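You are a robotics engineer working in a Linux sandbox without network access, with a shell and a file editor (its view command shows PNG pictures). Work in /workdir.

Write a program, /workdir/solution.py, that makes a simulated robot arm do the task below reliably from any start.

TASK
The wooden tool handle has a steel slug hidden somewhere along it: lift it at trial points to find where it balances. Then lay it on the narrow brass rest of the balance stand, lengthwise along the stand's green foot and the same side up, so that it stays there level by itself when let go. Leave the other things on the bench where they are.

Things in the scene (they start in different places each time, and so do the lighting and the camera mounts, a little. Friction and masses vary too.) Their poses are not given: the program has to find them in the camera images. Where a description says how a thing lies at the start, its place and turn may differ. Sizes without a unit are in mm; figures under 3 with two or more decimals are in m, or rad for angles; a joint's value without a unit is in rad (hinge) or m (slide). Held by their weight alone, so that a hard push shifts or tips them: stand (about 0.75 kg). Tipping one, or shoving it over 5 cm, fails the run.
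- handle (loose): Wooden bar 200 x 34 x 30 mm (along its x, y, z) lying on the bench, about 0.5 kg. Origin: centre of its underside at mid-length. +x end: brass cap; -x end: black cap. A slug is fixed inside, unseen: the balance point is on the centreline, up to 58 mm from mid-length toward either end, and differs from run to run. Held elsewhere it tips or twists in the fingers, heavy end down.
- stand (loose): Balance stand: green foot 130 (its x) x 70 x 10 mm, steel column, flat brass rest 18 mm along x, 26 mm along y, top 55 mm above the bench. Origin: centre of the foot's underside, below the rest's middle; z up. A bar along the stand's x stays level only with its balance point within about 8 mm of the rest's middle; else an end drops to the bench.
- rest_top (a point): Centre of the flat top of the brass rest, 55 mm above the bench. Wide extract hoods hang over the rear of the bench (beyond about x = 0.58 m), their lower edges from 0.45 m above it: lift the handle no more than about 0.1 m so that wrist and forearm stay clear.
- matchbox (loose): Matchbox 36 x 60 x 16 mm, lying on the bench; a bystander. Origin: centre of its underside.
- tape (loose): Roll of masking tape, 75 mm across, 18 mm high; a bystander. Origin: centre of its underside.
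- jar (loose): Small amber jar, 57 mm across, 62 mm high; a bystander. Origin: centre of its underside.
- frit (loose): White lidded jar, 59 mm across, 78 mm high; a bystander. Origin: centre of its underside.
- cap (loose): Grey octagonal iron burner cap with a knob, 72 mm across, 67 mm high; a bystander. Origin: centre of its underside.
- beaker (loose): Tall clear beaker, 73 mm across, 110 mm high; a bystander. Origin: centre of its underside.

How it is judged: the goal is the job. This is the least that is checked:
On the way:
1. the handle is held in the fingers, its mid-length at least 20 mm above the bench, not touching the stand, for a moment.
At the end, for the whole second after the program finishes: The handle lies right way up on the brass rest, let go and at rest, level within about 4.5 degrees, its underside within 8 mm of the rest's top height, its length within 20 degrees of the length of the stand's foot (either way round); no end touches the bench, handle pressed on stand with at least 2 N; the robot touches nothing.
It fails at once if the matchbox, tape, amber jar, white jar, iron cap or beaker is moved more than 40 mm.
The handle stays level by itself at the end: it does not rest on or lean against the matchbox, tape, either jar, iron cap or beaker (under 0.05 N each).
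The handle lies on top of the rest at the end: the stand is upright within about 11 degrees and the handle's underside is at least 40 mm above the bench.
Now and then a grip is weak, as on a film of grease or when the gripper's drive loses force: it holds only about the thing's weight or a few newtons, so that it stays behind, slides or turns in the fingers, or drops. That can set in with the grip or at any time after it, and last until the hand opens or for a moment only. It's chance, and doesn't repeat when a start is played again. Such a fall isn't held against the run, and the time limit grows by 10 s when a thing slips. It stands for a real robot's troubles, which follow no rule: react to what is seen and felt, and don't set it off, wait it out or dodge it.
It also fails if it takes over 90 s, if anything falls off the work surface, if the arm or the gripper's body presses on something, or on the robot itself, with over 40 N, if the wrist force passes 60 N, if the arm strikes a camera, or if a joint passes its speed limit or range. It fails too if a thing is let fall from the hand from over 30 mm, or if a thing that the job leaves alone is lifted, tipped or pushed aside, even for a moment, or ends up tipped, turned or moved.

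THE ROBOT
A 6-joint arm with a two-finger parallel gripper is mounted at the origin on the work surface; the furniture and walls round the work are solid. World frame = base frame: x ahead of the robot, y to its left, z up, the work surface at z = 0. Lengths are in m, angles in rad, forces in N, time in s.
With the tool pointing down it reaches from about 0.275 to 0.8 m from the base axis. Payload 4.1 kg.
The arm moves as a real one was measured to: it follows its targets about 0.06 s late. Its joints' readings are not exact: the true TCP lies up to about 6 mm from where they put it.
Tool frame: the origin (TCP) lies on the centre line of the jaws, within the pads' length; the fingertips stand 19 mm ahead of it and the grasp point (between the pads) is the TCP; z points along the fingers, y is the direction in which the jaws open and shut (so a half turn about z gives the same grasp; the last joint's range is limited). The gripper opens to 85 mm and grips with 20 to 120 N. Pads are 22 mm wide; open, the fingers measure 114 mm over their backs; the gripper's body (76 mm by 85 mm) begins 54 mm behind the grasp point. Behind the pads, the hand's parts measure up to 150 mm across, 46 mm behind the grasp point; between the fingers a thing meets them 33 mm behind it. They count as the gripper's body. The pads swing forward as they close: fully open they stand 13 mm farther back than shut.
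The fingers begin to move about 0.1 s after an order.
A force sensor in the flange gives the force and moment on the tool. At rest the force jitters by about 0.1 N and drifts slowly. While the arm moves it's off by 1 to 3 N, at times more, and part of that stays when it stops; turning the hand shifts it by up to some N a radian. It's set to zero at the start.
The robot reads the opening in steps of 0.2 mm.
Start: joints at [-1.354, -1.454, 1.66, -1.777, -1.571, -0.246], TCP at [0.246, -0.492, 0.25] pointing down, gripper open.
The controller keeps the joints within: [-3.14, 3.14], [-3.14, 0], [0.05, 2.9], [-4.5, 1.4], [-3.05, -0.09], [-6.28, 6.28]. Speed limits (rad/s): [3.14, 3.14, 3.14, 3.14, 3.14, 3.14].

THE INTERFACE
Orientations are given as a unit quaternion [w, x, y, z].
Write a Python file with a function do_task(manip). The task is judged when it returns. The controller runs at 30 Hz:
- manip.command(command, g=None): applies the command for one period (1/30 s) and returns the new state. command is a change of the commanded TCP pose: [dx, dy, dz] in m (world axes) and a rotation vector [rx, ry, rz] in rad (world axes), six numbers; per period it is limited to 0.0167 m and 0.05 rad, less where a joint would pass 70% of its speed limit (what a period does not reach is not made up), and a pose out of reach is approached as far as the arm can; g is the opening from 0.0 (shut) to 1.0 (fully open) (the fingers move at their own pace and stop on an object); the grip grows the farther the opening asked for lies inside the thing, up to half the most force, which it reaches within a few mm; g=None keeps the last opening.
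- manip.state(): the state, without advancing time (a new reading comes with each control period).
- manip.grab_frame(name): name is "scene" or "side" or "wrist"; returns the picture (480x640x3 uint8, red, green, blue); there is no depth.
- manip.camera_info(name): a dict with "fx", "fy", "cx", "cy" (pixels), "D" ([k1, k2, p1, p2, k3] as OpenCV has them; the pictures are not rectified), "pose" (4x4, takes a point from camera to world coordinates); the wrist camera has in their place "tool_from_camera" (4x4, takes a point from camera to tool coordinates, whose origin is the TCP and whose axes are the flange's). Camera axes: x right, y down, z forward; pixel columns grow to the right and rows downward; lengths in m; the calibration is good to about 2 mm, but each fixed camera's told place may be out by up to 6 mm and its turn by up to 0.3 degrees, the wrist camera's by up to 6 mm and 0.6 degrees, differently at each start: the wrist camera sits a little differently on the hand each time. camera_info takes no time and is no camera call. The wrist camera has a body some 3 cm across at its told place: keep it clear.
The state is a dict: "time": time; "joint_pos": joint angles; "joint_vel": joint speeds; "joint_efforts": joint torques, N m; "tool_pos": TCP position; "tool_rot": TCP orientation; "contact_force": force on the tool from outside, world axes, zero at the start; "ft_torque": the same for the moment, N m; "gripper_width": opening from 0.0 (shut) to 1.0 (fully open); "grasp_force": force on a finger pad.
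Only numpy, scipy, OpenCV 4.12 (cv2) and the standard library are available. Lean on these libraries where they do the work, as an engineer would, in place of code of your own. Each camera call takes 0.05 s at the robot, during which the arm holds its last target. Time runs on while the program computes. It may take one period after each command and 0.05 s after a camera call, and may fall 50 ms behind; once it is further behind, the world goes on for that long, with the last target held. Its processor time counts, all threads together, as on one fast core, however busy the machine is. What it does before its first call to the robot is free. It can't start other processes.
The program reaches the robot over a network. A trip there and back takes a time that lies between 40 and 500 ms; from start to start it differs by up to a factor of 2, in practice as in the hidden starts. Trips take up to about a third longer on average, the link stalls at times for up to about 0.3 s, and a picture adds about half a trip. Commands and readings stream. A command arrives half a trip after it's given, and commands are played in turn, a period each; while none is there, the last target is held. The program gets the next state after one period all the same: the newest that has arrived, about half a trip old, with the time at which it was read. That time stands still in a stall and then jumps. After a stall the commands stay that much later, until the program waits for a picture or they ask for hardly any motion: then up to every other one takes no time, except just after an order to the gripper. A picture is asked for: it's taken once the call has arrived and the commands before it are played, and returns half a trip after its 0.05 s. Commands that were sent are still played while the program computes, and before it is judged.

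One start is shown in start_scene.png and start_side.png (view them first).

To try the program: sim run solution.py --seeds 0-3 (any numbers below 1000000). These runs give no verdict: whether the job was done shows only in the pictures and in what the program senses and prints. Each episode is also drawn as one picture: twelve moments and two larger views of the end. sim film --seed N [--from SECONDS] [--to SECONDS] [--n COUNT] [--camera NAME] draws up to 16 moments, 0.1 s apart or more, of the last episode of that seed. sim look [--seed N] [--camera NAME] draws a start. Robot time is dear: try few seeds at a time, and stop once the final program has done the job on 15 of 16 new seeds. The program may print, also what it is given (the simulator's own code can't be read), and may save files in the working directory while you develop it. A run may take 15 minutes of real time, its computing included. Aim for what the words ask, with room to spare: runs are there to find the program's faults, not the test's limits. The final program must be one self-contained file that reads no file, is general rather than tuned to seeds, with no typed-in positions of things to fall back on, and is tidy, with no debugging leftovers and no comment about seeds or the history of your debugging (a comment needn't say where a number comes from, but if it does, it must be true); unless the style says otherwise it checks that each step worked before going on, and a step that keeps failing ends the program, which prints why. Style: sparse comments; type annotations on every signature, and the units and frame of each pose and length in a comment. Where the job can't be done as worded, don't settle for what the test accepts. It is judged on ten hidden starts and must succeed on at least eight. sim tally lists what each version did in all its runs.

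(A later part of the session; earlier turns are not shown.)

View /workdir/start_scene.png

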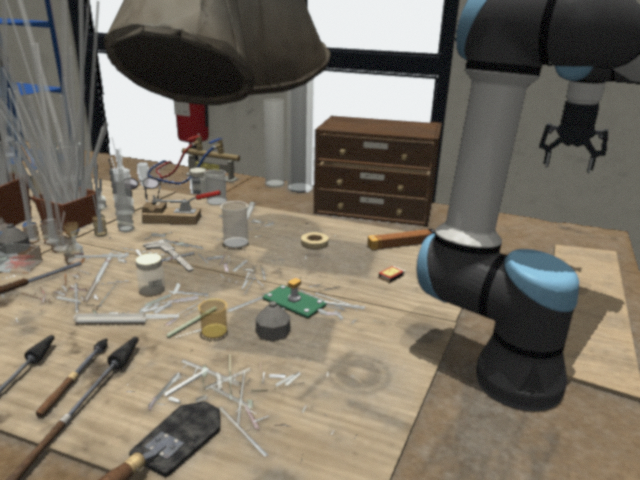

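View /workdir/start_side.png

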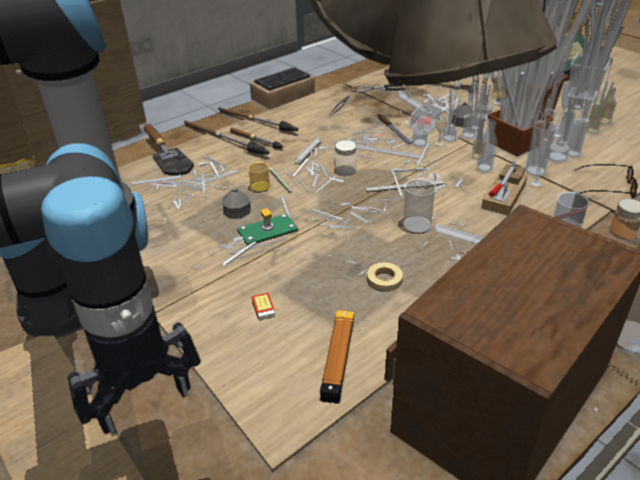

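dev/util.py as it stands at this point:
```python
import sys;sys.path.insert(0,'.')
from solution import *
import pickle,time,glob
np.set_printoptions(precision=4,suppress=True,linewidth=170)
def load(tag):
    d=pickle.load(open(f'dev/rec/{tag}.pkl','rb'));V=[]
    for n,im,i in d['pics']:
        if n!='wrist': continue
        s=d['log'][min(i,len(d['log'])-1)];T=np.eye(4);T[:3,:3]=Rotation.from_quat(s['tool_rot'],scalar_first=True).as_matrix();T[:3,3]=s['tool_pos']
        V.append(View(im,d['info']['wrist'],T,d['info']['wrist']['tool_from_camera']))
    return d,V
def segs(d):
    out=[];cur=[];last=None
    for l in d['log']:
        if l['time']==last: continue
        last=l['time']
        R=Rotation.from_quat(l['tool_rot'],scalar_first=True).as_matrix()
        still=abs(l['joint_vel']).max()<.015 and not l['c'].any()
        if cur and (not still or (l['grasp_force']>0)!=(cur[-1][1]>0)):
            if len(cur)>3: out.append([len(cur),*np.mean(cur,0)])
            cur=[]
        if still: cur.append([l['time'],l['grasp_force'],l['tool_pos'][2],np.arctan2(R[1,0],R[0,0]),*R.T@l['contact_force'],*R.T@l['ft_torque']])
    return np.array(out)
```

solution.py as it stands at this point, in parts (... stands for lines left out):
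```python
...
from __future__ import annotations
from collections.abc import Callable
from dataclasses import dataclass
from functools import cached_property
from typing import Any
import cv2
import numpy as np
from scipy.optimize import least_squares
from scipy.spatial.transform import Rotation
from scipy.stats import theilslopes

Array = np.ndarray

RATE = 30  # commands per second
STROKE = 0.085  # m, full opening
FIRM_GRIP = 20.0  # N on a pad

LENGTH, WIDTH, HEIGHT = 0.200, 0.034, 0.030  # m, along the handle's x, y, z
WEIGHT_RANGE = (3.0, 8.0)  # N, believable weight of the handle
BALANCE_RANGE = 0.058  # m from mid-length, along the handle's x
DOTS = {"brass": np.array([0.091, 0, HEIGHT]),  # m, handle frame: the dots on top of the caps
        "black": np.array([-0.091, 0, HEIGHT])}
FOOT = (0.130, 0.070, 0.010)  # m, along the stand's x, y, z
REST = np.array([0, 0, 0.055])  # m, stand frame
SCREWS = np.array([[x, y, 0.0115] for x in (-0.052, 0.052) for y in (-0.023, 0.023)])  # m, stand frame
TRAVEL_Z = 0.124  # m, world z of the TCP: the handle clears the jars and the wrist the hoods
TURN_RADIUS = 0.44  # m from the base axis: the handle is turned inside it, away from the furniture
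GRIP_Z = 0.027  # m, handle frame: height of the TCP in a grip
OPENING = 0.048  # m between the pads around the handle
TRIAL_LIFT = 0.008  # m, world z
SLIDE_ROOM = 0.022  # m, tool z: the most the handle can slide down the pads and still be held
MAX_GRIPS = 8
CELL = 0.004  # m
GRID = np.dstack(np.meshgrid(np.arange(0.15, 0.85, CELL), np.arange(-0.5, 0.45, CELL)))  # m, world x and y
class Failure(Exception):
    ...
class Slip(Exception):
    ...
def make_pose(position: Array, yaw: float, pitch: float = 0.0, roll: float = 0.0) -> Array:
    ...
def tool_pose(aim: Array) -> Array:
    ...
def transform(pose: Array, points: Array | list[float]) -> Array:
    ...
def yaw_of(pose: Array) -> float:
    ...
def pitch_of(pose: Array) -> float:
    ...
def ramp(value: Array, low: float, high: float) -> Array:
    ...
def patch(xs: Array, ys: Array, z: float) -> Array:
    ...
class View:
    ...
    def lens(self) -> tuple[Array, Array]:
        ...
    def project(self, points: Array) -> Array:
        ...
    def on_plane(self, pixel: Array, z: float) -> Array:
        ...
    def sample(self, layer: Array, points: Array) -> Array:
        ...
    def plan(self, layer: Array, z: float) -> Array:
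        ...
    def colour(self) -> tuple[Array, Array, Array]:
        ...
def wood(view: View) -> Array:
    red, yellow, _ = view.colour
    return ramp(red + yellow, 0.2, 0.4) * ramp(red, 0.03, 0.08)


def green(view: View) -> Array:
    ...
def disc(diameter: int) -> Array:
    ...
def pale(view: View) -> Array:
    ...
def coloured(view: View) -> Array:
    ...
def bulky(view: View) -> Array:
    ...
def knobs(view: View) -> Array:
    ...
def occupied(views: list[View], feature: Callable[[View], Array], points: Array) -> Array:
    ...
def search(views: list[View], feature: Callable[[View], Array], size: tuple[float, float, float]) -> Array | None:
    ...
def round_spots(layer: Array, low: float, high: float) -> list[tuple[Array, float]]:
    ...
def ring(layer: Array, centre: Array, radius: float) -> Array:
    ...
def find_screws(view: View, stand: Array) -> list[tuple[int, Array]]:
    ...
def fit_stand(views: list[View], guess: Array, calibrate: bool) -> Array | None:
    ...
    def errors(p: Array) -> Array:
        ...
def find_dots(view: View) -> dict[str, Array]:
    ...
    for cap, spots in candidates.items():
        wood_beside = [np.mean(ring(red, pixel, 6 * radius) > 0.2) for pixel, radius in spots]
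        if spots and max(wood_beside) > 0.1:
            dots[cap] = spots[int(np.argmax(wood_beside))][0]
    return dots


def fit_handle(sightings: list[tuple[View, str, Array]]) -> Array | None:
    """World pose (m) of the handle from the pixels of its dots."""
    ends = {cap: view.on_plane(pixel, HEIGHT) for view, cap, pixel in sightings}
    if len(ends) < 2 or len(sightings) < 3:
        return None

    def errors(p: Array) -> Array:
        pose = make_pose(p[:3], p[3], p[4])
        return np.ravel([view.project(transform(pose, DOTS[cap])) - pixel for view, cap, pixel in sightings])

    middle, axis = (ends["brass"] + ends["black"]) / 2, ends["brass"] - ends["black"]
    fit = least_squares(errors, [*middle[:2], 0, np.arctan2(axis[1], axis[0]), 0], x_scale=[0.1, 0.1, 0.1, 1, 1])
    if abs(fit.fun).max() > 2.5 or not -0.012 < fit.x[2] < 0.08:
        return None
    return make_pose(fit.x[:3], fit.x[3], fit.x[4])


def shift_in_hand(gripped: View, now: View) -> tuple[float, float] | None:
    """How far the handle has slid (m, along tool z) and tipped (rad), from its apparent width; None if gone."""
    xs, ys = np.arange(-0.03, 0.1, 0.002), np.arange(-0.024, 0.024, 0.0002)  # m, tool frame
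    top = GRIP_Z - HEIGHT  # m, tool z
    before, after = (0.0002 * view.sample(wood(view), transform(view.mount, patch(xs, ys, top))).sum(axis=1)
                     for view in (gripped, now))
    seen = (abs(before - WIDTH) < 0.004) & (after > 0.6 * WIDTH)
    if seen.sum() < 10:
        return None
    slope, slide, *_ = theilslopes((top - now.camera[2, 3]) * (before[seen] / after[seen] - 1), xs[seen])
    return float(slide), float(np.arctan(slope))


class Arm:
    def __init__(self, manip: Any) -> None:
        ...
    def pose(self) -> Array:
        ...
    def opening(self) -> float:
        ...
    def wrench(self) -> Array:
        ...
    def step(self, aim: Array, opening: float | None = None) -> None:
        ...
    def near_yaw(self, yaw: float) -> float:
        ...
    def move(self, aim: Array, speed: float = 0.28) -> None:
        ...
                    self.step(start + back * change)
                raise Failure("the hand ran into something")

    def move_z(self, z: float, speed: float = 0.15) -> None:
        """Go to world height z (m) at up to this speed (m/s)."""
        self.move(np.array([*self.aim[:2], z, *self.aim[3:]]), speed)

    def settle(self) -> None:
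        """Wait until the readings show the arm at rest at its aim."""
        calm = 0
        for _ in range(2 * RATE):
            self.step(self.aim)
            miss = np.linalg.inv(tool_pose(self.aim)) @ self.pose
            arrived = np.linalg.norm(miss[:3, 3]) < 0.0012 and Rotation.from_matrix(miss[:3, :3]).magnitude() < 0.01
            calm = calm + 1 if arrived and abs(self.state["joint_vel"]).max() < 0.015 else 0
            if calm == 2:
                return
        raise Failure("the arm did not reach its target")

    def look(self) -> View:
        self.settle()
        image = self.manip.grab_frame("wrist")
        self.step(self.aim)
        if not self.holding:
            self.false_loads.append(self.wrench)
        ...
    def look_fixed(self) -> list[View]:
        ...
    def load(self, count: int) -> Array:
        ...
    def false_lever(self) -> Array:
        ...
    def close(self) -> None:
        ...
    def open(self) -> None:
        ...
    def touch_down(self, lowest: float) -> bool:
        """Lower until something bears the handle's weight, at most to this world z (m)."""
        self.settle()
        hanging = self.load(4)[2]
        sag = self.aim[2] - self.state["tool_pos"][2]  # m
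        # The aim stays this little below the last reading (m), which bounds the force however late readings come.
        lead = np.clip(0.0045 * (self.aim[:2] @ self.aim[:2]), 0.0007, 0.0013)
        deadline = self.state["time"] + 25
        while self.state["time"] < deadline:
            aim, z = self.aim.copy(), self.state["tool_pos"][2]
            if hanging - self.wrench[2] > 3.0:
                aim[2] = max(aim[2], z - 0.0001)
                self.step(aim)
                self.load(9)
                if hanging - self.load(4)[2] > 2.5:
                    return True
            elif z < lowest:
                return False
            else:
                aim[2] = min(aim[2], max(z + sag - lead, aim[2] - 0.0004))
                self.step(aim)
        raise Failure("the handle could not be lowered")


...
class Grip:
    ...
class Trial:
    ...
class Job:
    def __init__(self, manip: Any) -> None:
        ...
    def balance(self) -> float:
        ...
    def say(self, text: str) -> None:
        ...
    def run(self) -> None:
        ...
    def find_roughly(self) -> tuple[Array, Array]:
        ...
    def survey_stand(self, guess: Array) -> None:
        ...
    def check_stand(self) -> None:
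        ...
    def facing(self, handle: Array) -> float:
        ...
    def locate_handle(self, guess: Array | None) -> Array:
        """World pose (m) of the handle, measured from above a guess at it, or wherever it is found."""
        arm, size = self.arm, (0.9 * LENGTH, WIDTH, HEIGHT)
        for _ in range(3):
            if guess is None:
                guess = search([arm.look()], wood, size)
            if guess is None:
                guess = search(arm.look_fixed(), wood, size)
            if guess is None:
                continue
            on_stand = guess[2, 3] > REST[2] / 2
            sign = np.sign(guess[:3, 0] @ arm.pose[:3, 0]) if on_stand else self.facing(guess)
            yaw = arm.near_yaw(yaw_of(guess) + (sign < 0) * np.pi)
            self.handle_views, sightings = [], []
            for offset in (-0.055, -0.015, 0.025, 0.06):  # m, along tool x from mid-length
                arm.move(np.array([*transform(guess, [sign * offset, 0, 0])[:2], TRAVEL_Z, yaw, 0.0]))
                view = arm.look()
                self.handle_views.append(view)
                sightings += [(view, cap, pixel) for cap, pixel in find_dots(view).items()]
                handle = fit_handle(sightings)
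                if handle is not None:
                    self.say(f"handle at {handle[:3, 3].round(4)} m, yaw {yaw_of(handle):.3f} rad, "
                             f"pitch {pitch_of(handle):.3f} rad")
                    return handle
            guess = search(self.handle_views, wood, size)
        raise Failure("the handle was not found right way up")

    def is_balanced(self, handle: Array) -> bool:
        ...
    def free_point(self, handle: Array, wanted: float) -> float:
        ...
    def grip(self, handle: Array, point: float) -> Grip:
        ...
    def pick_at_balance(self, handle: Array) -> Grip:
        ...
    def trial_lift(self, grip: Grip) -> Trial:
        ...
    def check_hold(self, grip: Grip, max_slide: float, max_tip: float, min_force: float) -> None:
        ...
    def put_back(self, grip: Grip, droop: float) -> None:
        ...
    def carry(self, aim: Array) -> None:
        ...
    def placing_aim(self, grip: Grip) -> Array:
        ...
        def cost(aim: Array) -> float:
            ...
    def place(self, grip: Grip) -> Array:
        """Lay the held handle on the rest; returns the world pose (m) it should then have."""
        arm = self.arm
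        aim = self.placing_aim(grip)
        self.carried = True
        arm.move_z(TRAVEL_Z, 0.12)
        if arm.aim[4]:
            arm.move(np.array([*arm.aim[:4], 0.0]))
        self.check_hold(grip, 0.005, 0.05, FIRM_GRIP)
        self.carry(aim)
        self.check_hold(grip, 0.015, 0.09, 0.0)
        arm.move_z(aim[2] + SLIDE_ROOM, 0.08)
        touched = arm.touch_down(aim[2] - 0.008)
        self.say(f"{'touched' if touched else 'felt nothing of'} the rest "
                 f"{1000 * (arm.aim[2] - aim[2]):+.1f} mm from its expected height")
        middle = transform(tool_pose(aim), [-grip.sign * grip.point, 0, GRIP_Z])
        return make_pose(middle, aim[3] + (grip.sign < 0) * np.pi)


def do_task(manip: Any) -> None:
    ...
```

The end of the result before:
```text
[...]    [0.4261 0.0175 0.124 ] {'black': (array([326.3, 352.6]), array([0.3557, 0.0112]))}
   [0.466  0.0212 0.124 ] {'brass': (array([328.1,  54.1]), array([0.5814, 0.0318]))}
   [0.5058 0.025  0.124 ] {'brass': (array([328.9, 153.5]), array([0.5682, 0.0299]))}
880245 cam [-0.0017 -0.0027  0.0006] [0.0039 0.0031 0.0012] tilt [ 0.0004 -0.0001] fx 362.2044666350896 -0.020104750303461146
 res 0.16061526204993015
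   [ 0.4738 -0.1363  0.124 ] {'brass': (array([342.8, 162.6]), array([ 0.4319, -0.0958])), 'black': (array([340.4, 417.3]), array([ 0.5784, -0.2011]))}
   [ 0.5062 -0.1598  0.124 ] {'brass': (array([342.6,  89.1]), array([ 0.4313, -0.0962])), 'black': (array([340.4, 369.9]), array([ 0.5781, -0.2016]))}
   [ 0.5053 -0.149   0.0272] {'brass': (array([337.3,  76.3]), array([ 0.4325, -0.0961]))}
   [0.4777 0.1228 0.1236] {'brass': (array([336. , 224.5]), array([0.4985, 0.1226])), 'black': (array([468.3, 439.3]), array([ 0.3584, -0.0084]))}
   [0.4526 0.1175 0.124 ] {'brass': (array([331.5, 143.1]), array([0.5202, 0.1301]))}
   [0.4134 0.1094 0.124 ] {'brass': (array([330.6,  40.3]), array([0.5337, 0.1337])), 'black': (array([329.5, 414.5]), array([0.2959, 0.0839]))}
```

```bash
cd /workdir; python3 - <<'E'
s=open('solution.py').read()
def rep(a,b):
    global s
    assert s.count(a)==1,(s.count(a),a)
    s=s.replace(a,b)
def between(a,b,new):
    global s
    i=s.index(a);j=s.index(b,i);s=s[:i]+new+s[j:]
between("def fit_handle(","def shift_in_hand",'''def fit_handle(sightings: list[tuple[View, str, Array]], levels: tuple[float, float]) -> Array | None:
    """World pose (m) of the handle from its dots: level at one of these world heights (m) if that fits."""
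    ends = {cap: view.on_plane(pixel, HEIGHT) for view, cap, pixel in sightings}
    if len(ends) < 2 or len(sightings) < 3:
        return None

    def errors(p: Array) -> Array:
        pose = make_pose(p[:3], *p[3:])
        return np.ravel([view.project(transform(pose, DOTS[cap])) - pixel for view, cap, pixel in sightings])

    middle, axis = (ends["brass"] + ends["black"]) / 2, ends["brass"] - ends["black"]
    fit = least_squares(errors, [*middle[:2], 0, np.arctan2(axis[1], axis[0])], x_scale=[0.1, 0.1, 0.1, 1])
    if abs(fit.fun).max() < 1.5 and min(abs(fit.x[2] - z) for z in levels) < 0.008:
        return make_pose(fit.x[:3], fit.x[3])
    fit = least_squares(errors, [*fit.x, 0], x_scale=[0.1, 0.1, 0.1, 1, 1])
    if len(sightings) > 3 and abs(fit.fun).max() < 2.5 and -0.012 < fit.x[2] < 0.1:
        return make_pose(fit.x[:3], *fit.x[3:])
    return None


''')
rep("handle = fit_handle(sightings)","handle = fit_handle(sightings, (0.0, transform(self.stand, REST)[2]))")
rep("for offset in (-0.055, -0.015, 0.025, 0.06):","for offset in (-0.055, -0.015, 0.025, 0.06, -0.09):")
rep("FIRM_GRIP = 20.0  # N on a pad","FIRM_GRIP = 48.0  # N on a pad; a full order gives 60")
rep("touched = arm.touch_down(aim[2] - 0.008)","touched = arm.touch_down(aim[2] - 0.010)")
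between("    def settle(","    def look(",'''    def settle(self) -> None:
        """Wait until the readings show the arm at rest at its aim."""
        calm = 0
        for tolerance in np.linspace(0.001, 0.004, 3 * RATE):  # m
            self.step(self.aim)
            miss = np.linalg.inv(tool_pose(self.aim)) @ self.pose
            arrived = np.linalg.norm(miss[:3, 3]) < tolerance and Rotation.from_matrix(miss[:3, :3]).magnitude() < 0.01
            calm = calm + 1 if arrived and abs(self.state["joint_vel"]).max() < 0.015 else 0
            if calm == 2:
                return
        raise Failure("the arm did not reach its target")

''')
rep('''        deadline = self.state["time"] + 25
''','''        touched_at = np.inf  # m, world z
        deadline = self.state["time"] + 25
''')
rep('''                if hanging - self.load(4)[2] > 2.5:
                    return True
''','''                if hanging - self.load(4)[2] > 2.5 or touched_at - z < 0.002:
                    return True
                touched_at = z
''')
open('solution.py','w').write(s)
E
cat > dev/t7.py <<'E'
from util import *
import solution
ls=solution.least_squares
def spy(*a,**k):
    r=ls(*a,**k)
    if len(r.x)<6: print('    fit',len(r.x),abs(r.fun).max().round(2),r.x)
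    return r
solution.least_squares=spy
for tag,g in (('750265',(.4159,.2141,-.21)),('479677',(.4992,-.0045,-.236)),('728111',(.4777,.1751,-.115)),('182805',(.4988,.0243,.093))):
    d,V=load(tag)
    S=fit_stand(V[:3],make_pose([g[0],g[1],0],g[2]),True);print(tag,S[2,3])
    for v in V: v.camera=V[0].camera
    for vs in (V[3:5],V[-3:]): fit_handle([(v,c,p) for v in vs for c,p in find_dots(v).items()],(0,S[2,3]+.055))
E
python3 dev/t7.py; cat solution.py dev/rec_tail.py > dev/r.py; sim run dev/r.py --seeds 100-105
```

```text
750265 0.003091302800478234
    fit 4 0.42 [ 0.5731 -0.2202  0.0006  0.8618]
    fit 4 0.86 [ 0.4201  0.2127  0.0558 -0.2113]
479677 -0.001670291500459463
    fit 4 0.52 [ 0.6398 -0.2216 -0.0045  0.8474]
    fit 4 0.85 [ 0.4944 -0.0037  0.0506 -0.2382]
728111 0.0028009273794564102
    fit 4 0.48 [ 0.4451 -0.1419 -0.0001 -0.8163]
    fit 4 0.68 [0.4413 0.1797 0.0552 3.0238]
182805 -0.00040791335596441385
    fit 4 0.66 [ 0.6142 -0.2484 -0.0026 -2.6257]
    fit 4 0.88 [0.4801 0.023  0.052  0.0899]
seed 100: stopped at 90.00 s: out of time (90.0 s, 1.64 s of it while the program computed)
  peaks (forces smoothed over 0.04 s; joint_speed as a share of its limit): {'wrist_N': 10.08, 'joint_speed': 0.39}
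  printed:
    tag 028736
      8.2 s  stand at [0.4565 0.19   0.0006] m, yaw 0.341 rad
     11.4 s  handle at [ 0.424  -0.2077 -0.0021] m, yaw -0.132 rad, pitch 0.000 rad
     17.1 s  lifted at 0.0 mm: 5.86 N, balances at -32.8 mm
     25.4 s  lifted at -32.8 mm: 6.07 N, balances at -34.5 mm
     35.4 s  slip: the handle slid 2.9 mm and tipped 0.07 rad in a grip of 61 N
     39.4 s  handle at [ 0.4242 -0.2077 -0.0025] m, yaw -0.137 rad, pitch 0.000 rad
     39.4 s  the rest is at [-22.  398.5  58.2] mm in the handle's frame
     45.4 s  lifted at -34.2 mm: 6.23 N, balances at -35.5 mm
     56.5 s  slip: the handle slid 3.5 mm and tipped 0.08 rad in a grip of 61 N
     60.3 s  handle at [ 0.4241 -0.2076 -0.0025] m, yaw -0.137 rad, pitch 0.000 rad
     60.3 s  the rest is at [-22.2 398.3  58.2] mm in the handle's frame
     66.0 s  lifted at -34.8 mm: 6.10 N, balances at -34.3 mm
     77.7 s  slip: the handle slid 4.2 mm and tipped 0.10 rad in a grip of 61 N
     81.5 s  handle at [ 0.4241 -0.2074 -0.0025] m, yaw -0.137 rad, pitch 0.000 rad
     81.5 s  the rest is at [-21.9 398.2  58.1] mm in the handle's frame
     87.2 s  lifted at -34.6 mm: 6.21 N, balances at -34.0 mm
seed 101: ran (40.33 s, 0.67 s of it while the program computed)
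  peaks (forces smoothed over 0.04 s; joint_speed as a share of its limit): {'wrist_N': 9.18, 'joint_speed': 0.47}
  printed:
    tag 034852
      6.8 s  stand at [ 0.4676 -0.1866  0.0014] m, yaw -0.084 rad
      9.9 s  handle at [ 0.5846  0.1584 -0.0013] m, yaw -0.494 rad, pitch 0.000 rad
     15.1 s  lifted at 0.0 mm: 6.24 N, balances at -32.0 mm
     22.5 s  lifted at -32.0 mm: 5.75 N, balances at -34.6 mm
     35.2 s  touched the rest -2.6 mm from its expected height
     38.9 s  handle at [ 0.4325 -0.1824  0.0536] m, yaw 3.052 rad, pitch -0.000 rad
     38.9 s  the rest is at [-35.3   1.    2.8] mm in the handle's frame
     38.9 s  done: the handle lies level on the rest
seed 102: ran (46.18 s, 0.53 s of it while the program computed)
  peaks (forces smoothed over 0.04 s; joint_speed as a share of its limit): {'wrist_N': 12.37, 'joint_speed': 0.39}
  printed:
    tag 089373
      8.0 s  stand at [ 0.4223  0.0948 -0.0022] m, yaw 0.074 rad
     11.2 s  handle at [ 0.4146 -0.1394 -0.005 ] m, yaw -1.519 rad, pitch 0.000 rad
     16.8 s  lifted at 0.0 mm: 5.06 N, balances at -23.8 mm
     25.4 s  lifted at -23.8 mm: 4.88 N, balances at -26.8 mm
     40.7 s  touched the rest -2.5 mm from its expected height
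     44.7 s  handle at [0.3954 0.0939 0.0502] m, yaw -3.074 rad, pitch 0.000 rad
     44.7 s  the rest is at [-26.9   0.9   2.6] mm in the handle's frame
     44.7 s  done: the handle lies level on the rest
seed 103: ran (60.38 s, 1.12 s of it while the program computed)
  peaks (forces smoothed over 0.04 s; joint_speed as a share of its limit): {'wrist_N': 7.98, 'joint_speed': 0.47}
  printed:
    tag 629956
      7.0 s  stand at [ 5.032e-01 -2.841e-01  3.000e-04] m, yaw 0.145 rad
      9.7 s  handle at [ 0.4564 -0.0475 -0.0026] m, yaw 1.189 rad, pitch -0.000 rad
     15.0 s  lifted at 0.0 mm: 5.40 N, balances at -7.1 mm
     24.7 s  slip: the handle slid 0.7 mm and tipped 0.00 rad in a grip of 47 N
     28.2 s  handle at [ 0.4561 -0.0475 -0.0027] m, yaw 1.186 rad, pitch -0.000 rad
     35.3 s  slip: the handle slid 7.7 mm and tipped 0.00 rad in a grip of 39 N
     38.9 s  handle at [ 0.456  -0.0474 -0.0027] m, yaw 1.182 rad, pitch -0.000 rad
     44.3 s  lifted at -7.1 mm: 5.49 N, balances at -8.6 mm
     55.4 s  touched the rest -2.5 mm from its expected height
     59.0 s  handle at [ 0.4949 -0.285   0.0528] m, yaw -2.999 rad, pitch 0.000 rad
     59.0 s  the rest is at [-8.4  0.3  2.5] mm in the handle's frame
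     59.0 s  done: the handle lies level on the rest
seed 104: ran (64.77 s, 0.81 s of it while the program computed)
  peaks (forces smoothed over 0.04 s; joint_speed as a share of its limit): {'wrist_N': 9.01, 'joint_speed': 0.39}
  printed:
    tag 636650
      8.1 s  stand at [0.4432 0.1877 0.001 ] m, yaw -0.050 rad
     10.9 s  handle at [ 0.5357 -0.1171 -0.001 ] m, yaw -2.567 rad, pitch 0.000 rad
     16.1 s  lifted at 0.0 mm: 4.93 N, balances at 29.9 mm
     26.1 s  slip: the handle slid 7.4 mm and tipped 0.01 rad in a grip of 36 N
     29.6 s  handle at [ 0.5361 -0.1173 -0.0013] m, yaw -2.566 rad, pitch 0.000 rad
     38.1 s  slip: the handle slid 7.9 mm and tipped 0.00 rad in a grip of 10 N
     41.8 s  handle at [ 0.5364 -0.1176 -0.0012] m, yaw -2.566 rad, pitch 0.000 rad
     47.3 s  lifted at 29.9 mm: 4.93 N, balances at 32.0 mm
     60.3 s  touched the rest -2.0 mm from its expected height
     63.3 s  handle at [0.411  0.19   0.0541] m, yaw -0.051 rad, pitch 0.000 rad
     63.3 s  the rest is at [32.4 -0.6  1.9] mm in the handle's frame
     63.3 s  done: the handle lies level on the rest
seed 105: ran (56.24 s, 0.82 s of it while the program computed)
  peaks (forces smoothed over 0.04 s; joint_speed as a share of its limit): {'wrist_N': 7.98, 'joint_speed': 0.46}
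  printed:
    tag 260101
      7.6 s  stand at [ 0.4276 -0.0082  0.0009] m, yaw 0.059 rad
     10.2 s  handle at [ 0.541  -0.2159 -0.0016] m, yaw 0.982 rad, pitch -0.000 rad
     16.0 s  lifted at 0.0 mm: 5.52 N, balances at -24.6 mm
     26.5 s  slip: the handle slid 7.7 mm and tipped -0.00 rad in a grip of 35 N
     30.3 s  handle at [ 0.5413 -0.216  -0.0017] m, yaw 0.988 rad, pitch -0.000 rad
     35.9 s  lifted at -18.6 mm: 5.67 N, balances at -26.4 mm
     50.7 s  touched the rest -2.7 mm from its expected height
     54.8 s  handle at [ 0.4011 -0.0091  0.0533] m, yaw -3.086 rad, pitch 0.000 rad
     54.8 s  the rest is at [-26.5   0.5   2.6] mm in the handle's frame
     54.8 s  done: the handle lies level on the rest
seed 100 drawn, picture: /workdir/pics/film_15_100.png
seed 101 drawn, picture: /workdir/pics/film_15_101.png
seed 102 drawn, picture: /workdir/pics/film_15_102.png
seed 103 drawn, picture: /workdir/pics/film_15_103.png
seed 104 drawn, picture: /workdir/pics/film_15_104.png
seed 105 drawn, picture: /workdir/pics/film_15_105.png
6 run
```

```bash
cd /workdir; cat > dev/t8.py <<'E'
from util import *
d,V=load('028736')
for i,v in enumerate(V[:12]): print(i,v.mount[:3,3])
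xs, ys = np.arange(-0.03, 0.1, 0.002), np.arange(-0.024, 0.024, 0.0002)
o=[]
for v in V[7:10]:
    print((0.2*v.sample(wood(v), transform(v.mount, patch(xs, ys, -.003))).sum(axis=1))[::3].round(1))
    a,b,l=v.colour
    o.append(np.vstack([v.image[...,::-1],cv2.applyColorMap(np.clip(80+(a+b)*250,0,255).astype(np.uint8),cv2.COLORMAP_TURBO),cv2.cvtColor((wood(v)*255).astype(np.uint8),8)]))
cv2.imwrite('dev/o.png',cv2.resize(np.hstack(o),None,fx=.7,fy=.7))
E
python3 dev/t8.py
```

View /workdir/dev/o.png

```text
0 [0.458 0.18  0.124]
1 [0.458 0.18  0.124]
2 [0.458 0.18  0.124]
3 [ 0.4847 -0.2257  0.124 ]
4 [ 0.4449 -0.2216  0.124 ]
5 [ 0.4242 -0.2079  0.0252]
6 [ 0.4238 -0.2075  0.0326]
7 [ 0.3917 -0.2035  0.0252]
8 [ 0.3913 -0.2031  0.0326]
9 [ 0.3913 -0.2032  0.1236]
10 [ 0.3915 -0.2034  0.124 ]
11 [ 0.4927 -0.2137  0.124 ]
[32.8 32.9 33.1 33.  32.8 32.7 32.3 31.9 32.1 32.  32.7 25.6 31.8  0.   0.   0.   0.   0.   0.   0.   0.   0. ]
[32.9 32.9 33.1 33.  32.7 32.2 32.  31.9 32.  32.  32.4 27.1 31.9  0.   0.   0.   0.   0.   0.   0.   0.   0. ]
[32.5 32.5 32.9 32.7 32.3 31.4 30.2 29.7 30.5 30.4 31.2 22.  30.7  0.   0.   0.   0.   0.   0.   0.   0.   0. ]
```

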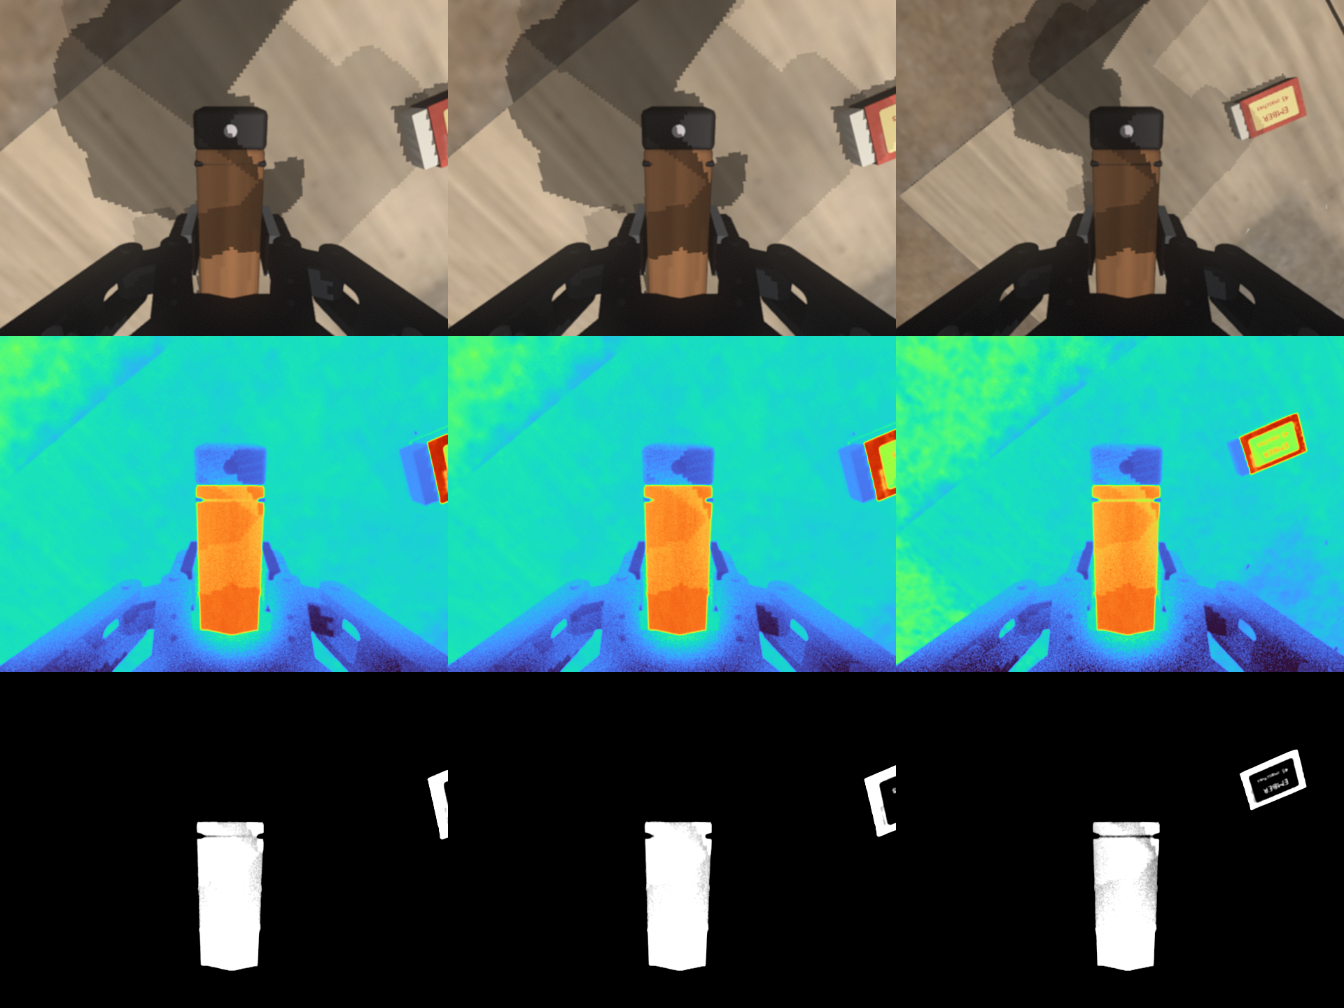

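```bash
cd /workdir; python3 - <<'E'
s=open('solution.py').read()
def rep(a,b):
    global s
    assert s.count(a)==1,(s.count(a),a)
    s=s.replace(a,b)
def between(a,b,new):
    global s
    i=s.index(a);j=s.index(b,i);s=s[:i]+new+s[j:]
between("def shift_in_hand","class Arm",'''def apparent_widths(view: View, xs: Array) -> Array:
    """Width (m) that the gripped handle's top seems to have at each tool x (m); zero where none is seen."""
    step = 0.0002  # m
    ys = np.arange(-0.024, 0.024, step)  # m, tool frame
    red, yellow, _ = view.colour
    rows = view.sample(red + yellow, transform(view.mount, patch(xs, ys, GRIP_Z - HEIGHT)))
    middle = np.median(rows[:, abs(ys) < 0.01], axis=1, keepdims=True)
    return step * (ramp(rows / np.maximum(middle, 0.01), 0.45, 0.65) * (middle > 0.2)).sum(axis=1)


def shift_in_hand(gripped: View, now: View) -> tuple[float, float] | None:
    """How far the handle has slid (m, along tool z) and tipped (rad) in the fingers; None if it is gone."""
    xs = np.arange(-0.034, 0.1, 0.002)  # m, tool frame
    before, after = apparent_widths(gripped, xs), apparent_widths(now, xs)
    seen = (abs(before - WIDTH) < 0.003) & (after > 0.6 * WIDTH)
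    if seen.sum() < 10:
        return None
    depth = GRIP_Z - HEIGHT - now.camera[2, 3]  # m, along tool z from the camera to the handle's top
    slope, slide, *_ = theilslopes(depth * (before[seen] / after[seen] - 1), xs[seen], method="joint")
    return float(slide), float(np.arctan(slope))


''')
rep("ramp(red + yellow, 0.2, 0.4)","ramp(red + yellow, 0.18, 0.33)")
open('solution.py','w').write(s)
E
cat > dev/t9.py <<'E'
from util import *
for f in sorted(glob.glob('dev/rec/*.pkl')):
    tag=f[-10:-4];d,V=load(tag);idx=[i for n,im,i in d['pics'] if n=='wrist']
    ref=None;out=[];mar=[]
    for v,i in zip(V,idx):
        l=d['log'][min(i,len(d['log'])-1)];held=abs(l['gripper_width']*85-33)<3
        if not held:
            ref=None
            a,b,g=v.colour
            for c,p in find_dots(v).items():
                mar.append((c,np.median(ring(b,p,9)) if c=='brass' else ring(g,p,1).mean()-np.median(ring(g,p,9)),np.percentile(ring(a,p,30),88),ring(g,p,1).mean(),np.median(ring(g,p,9))))
        elif ref is None: ref=v;out.append('|')
        else:
            r=shift_in_hand(ref,v);out.append('None' if r is None else '%.1f/%.3f'%(r[0]*1e3,r[1]))
    print(tag,' '.join(out))
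    B=np.array([m[1:] for m in mar if m[0]=='brass']);K=np.array([m[1:] for m in mar if m[0]=='black'])
    print('      brass yellow %.2f  wood red %.2f black contrast %.2f dot %.2f..%.2f cap %.2f..%.2f'%(B[:,0].min(),min(B[:,1].min(),K[:,1].min()),K[:,0].min(),K[:,2].min(),K[:,2].max(),K[:,3].min(),K[:,3].max()))
E
python3 dev/t9.py
```

```text
028736 | 0.1/0.003 0.1/0.006 0.1/0.007 1.1/0.005 | 0.1/0.001 1.0/-0.000 | 0.1/-0.001 1.0/-0.004 | 0.0/-0.001 0.8/-0.006
      brass yellow 0.37  wood red 0.23 black contrast 1.14 dot 0.02..0.26 cap -1.18..-0.88
034852 | 0.1/0.004 0.0/0.006 -0.0/0.006 0.2/0.004 0.3/0.005
      brass yellow 0.39  wood red 0.21 black contrast 0.93 dot 0.15..0.54 cap -1.23..-0.38
089373 | 0.1/0.002 0.1/-0.002 0.1/-0.001 0.2/-0.004 -0.1/0.004
      brass yellow 0.35  wood red 0.23 black contrast 0.86 dot 0.30..0.50 cap -1.37..-0.37
182805 | 0.0/0.002 -0.0/0.000 0.0/0.002 0.5/-0.001 0.3/-0.010
      brass yellow 0.28  wood red 0.23 black contrast 1.47 dot 0.22..0.44 cap -1.45..-1.03
260101 | 0.0/0.001 -0.5/0.018 6.9/0.025 | 0.1/-0.003 0.2/-0.003 -0.1/0.002
      brass yellow 0.39  wood red 0.22 black contrast 0.81 dot 0.05..0.55 cap -1.22..-0.39
479677 | 0.0/-0.000 0.0/0.000 -0.0/0.000 0.2/-0.003 0.0/0.017
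      brass yellow 0.38  wood red 0.23 black contrast 0.91 dot -0.29..0.40 cap -1.37..-0.88
629956 | 0.0/0.002 -0.0/0.000 0.6/0.001 | 7.7/0.003 | 0.0/0.000 0.4/0.001 0.4/0.010
      brass yellow 0.37  wood red 0.19 black contrast 0.78 dot -0.06..0.43 cap -1.27..-0.40
636650 | 0.0/0.003 0.1/0.004 7.5/0.000 | 7.9/-0.001 | 0.0/-0.000 0.2/-0.012 -0.2/0.006
      brass yellow 0.27  wood red 0.23 black contrast 1.04 dot -0.34..0.30 cap -1.51..-0.88
728111 | 0.0/0.003 0.2/0.005 7.8/0.010 | -0.0/0.001 0.1/0.001 0.0/-0.002
      brass yellow 0.38  wood red 0.24 black contrast 0.79 dot 0.44..0.50 cap -1.07..-0.31
750265 | 0.1/0.001 -0.0/-0.000 -0.0/0.001 0.3/0.008 -0.3/-0.002
      brass yellow 0.36  wood red 0.21 black contrast 0.81 dot 0.45..0.56 cap -0.91..-0.27
880245 | 0.0/0.007 0.2/-0.014 0.2/-0.013 0.0/-0.004
      brass yellow 0.25  wood red 0.23 black contrast 1.71 dot 0.41..0.42 cap -1.31..-1.29
```

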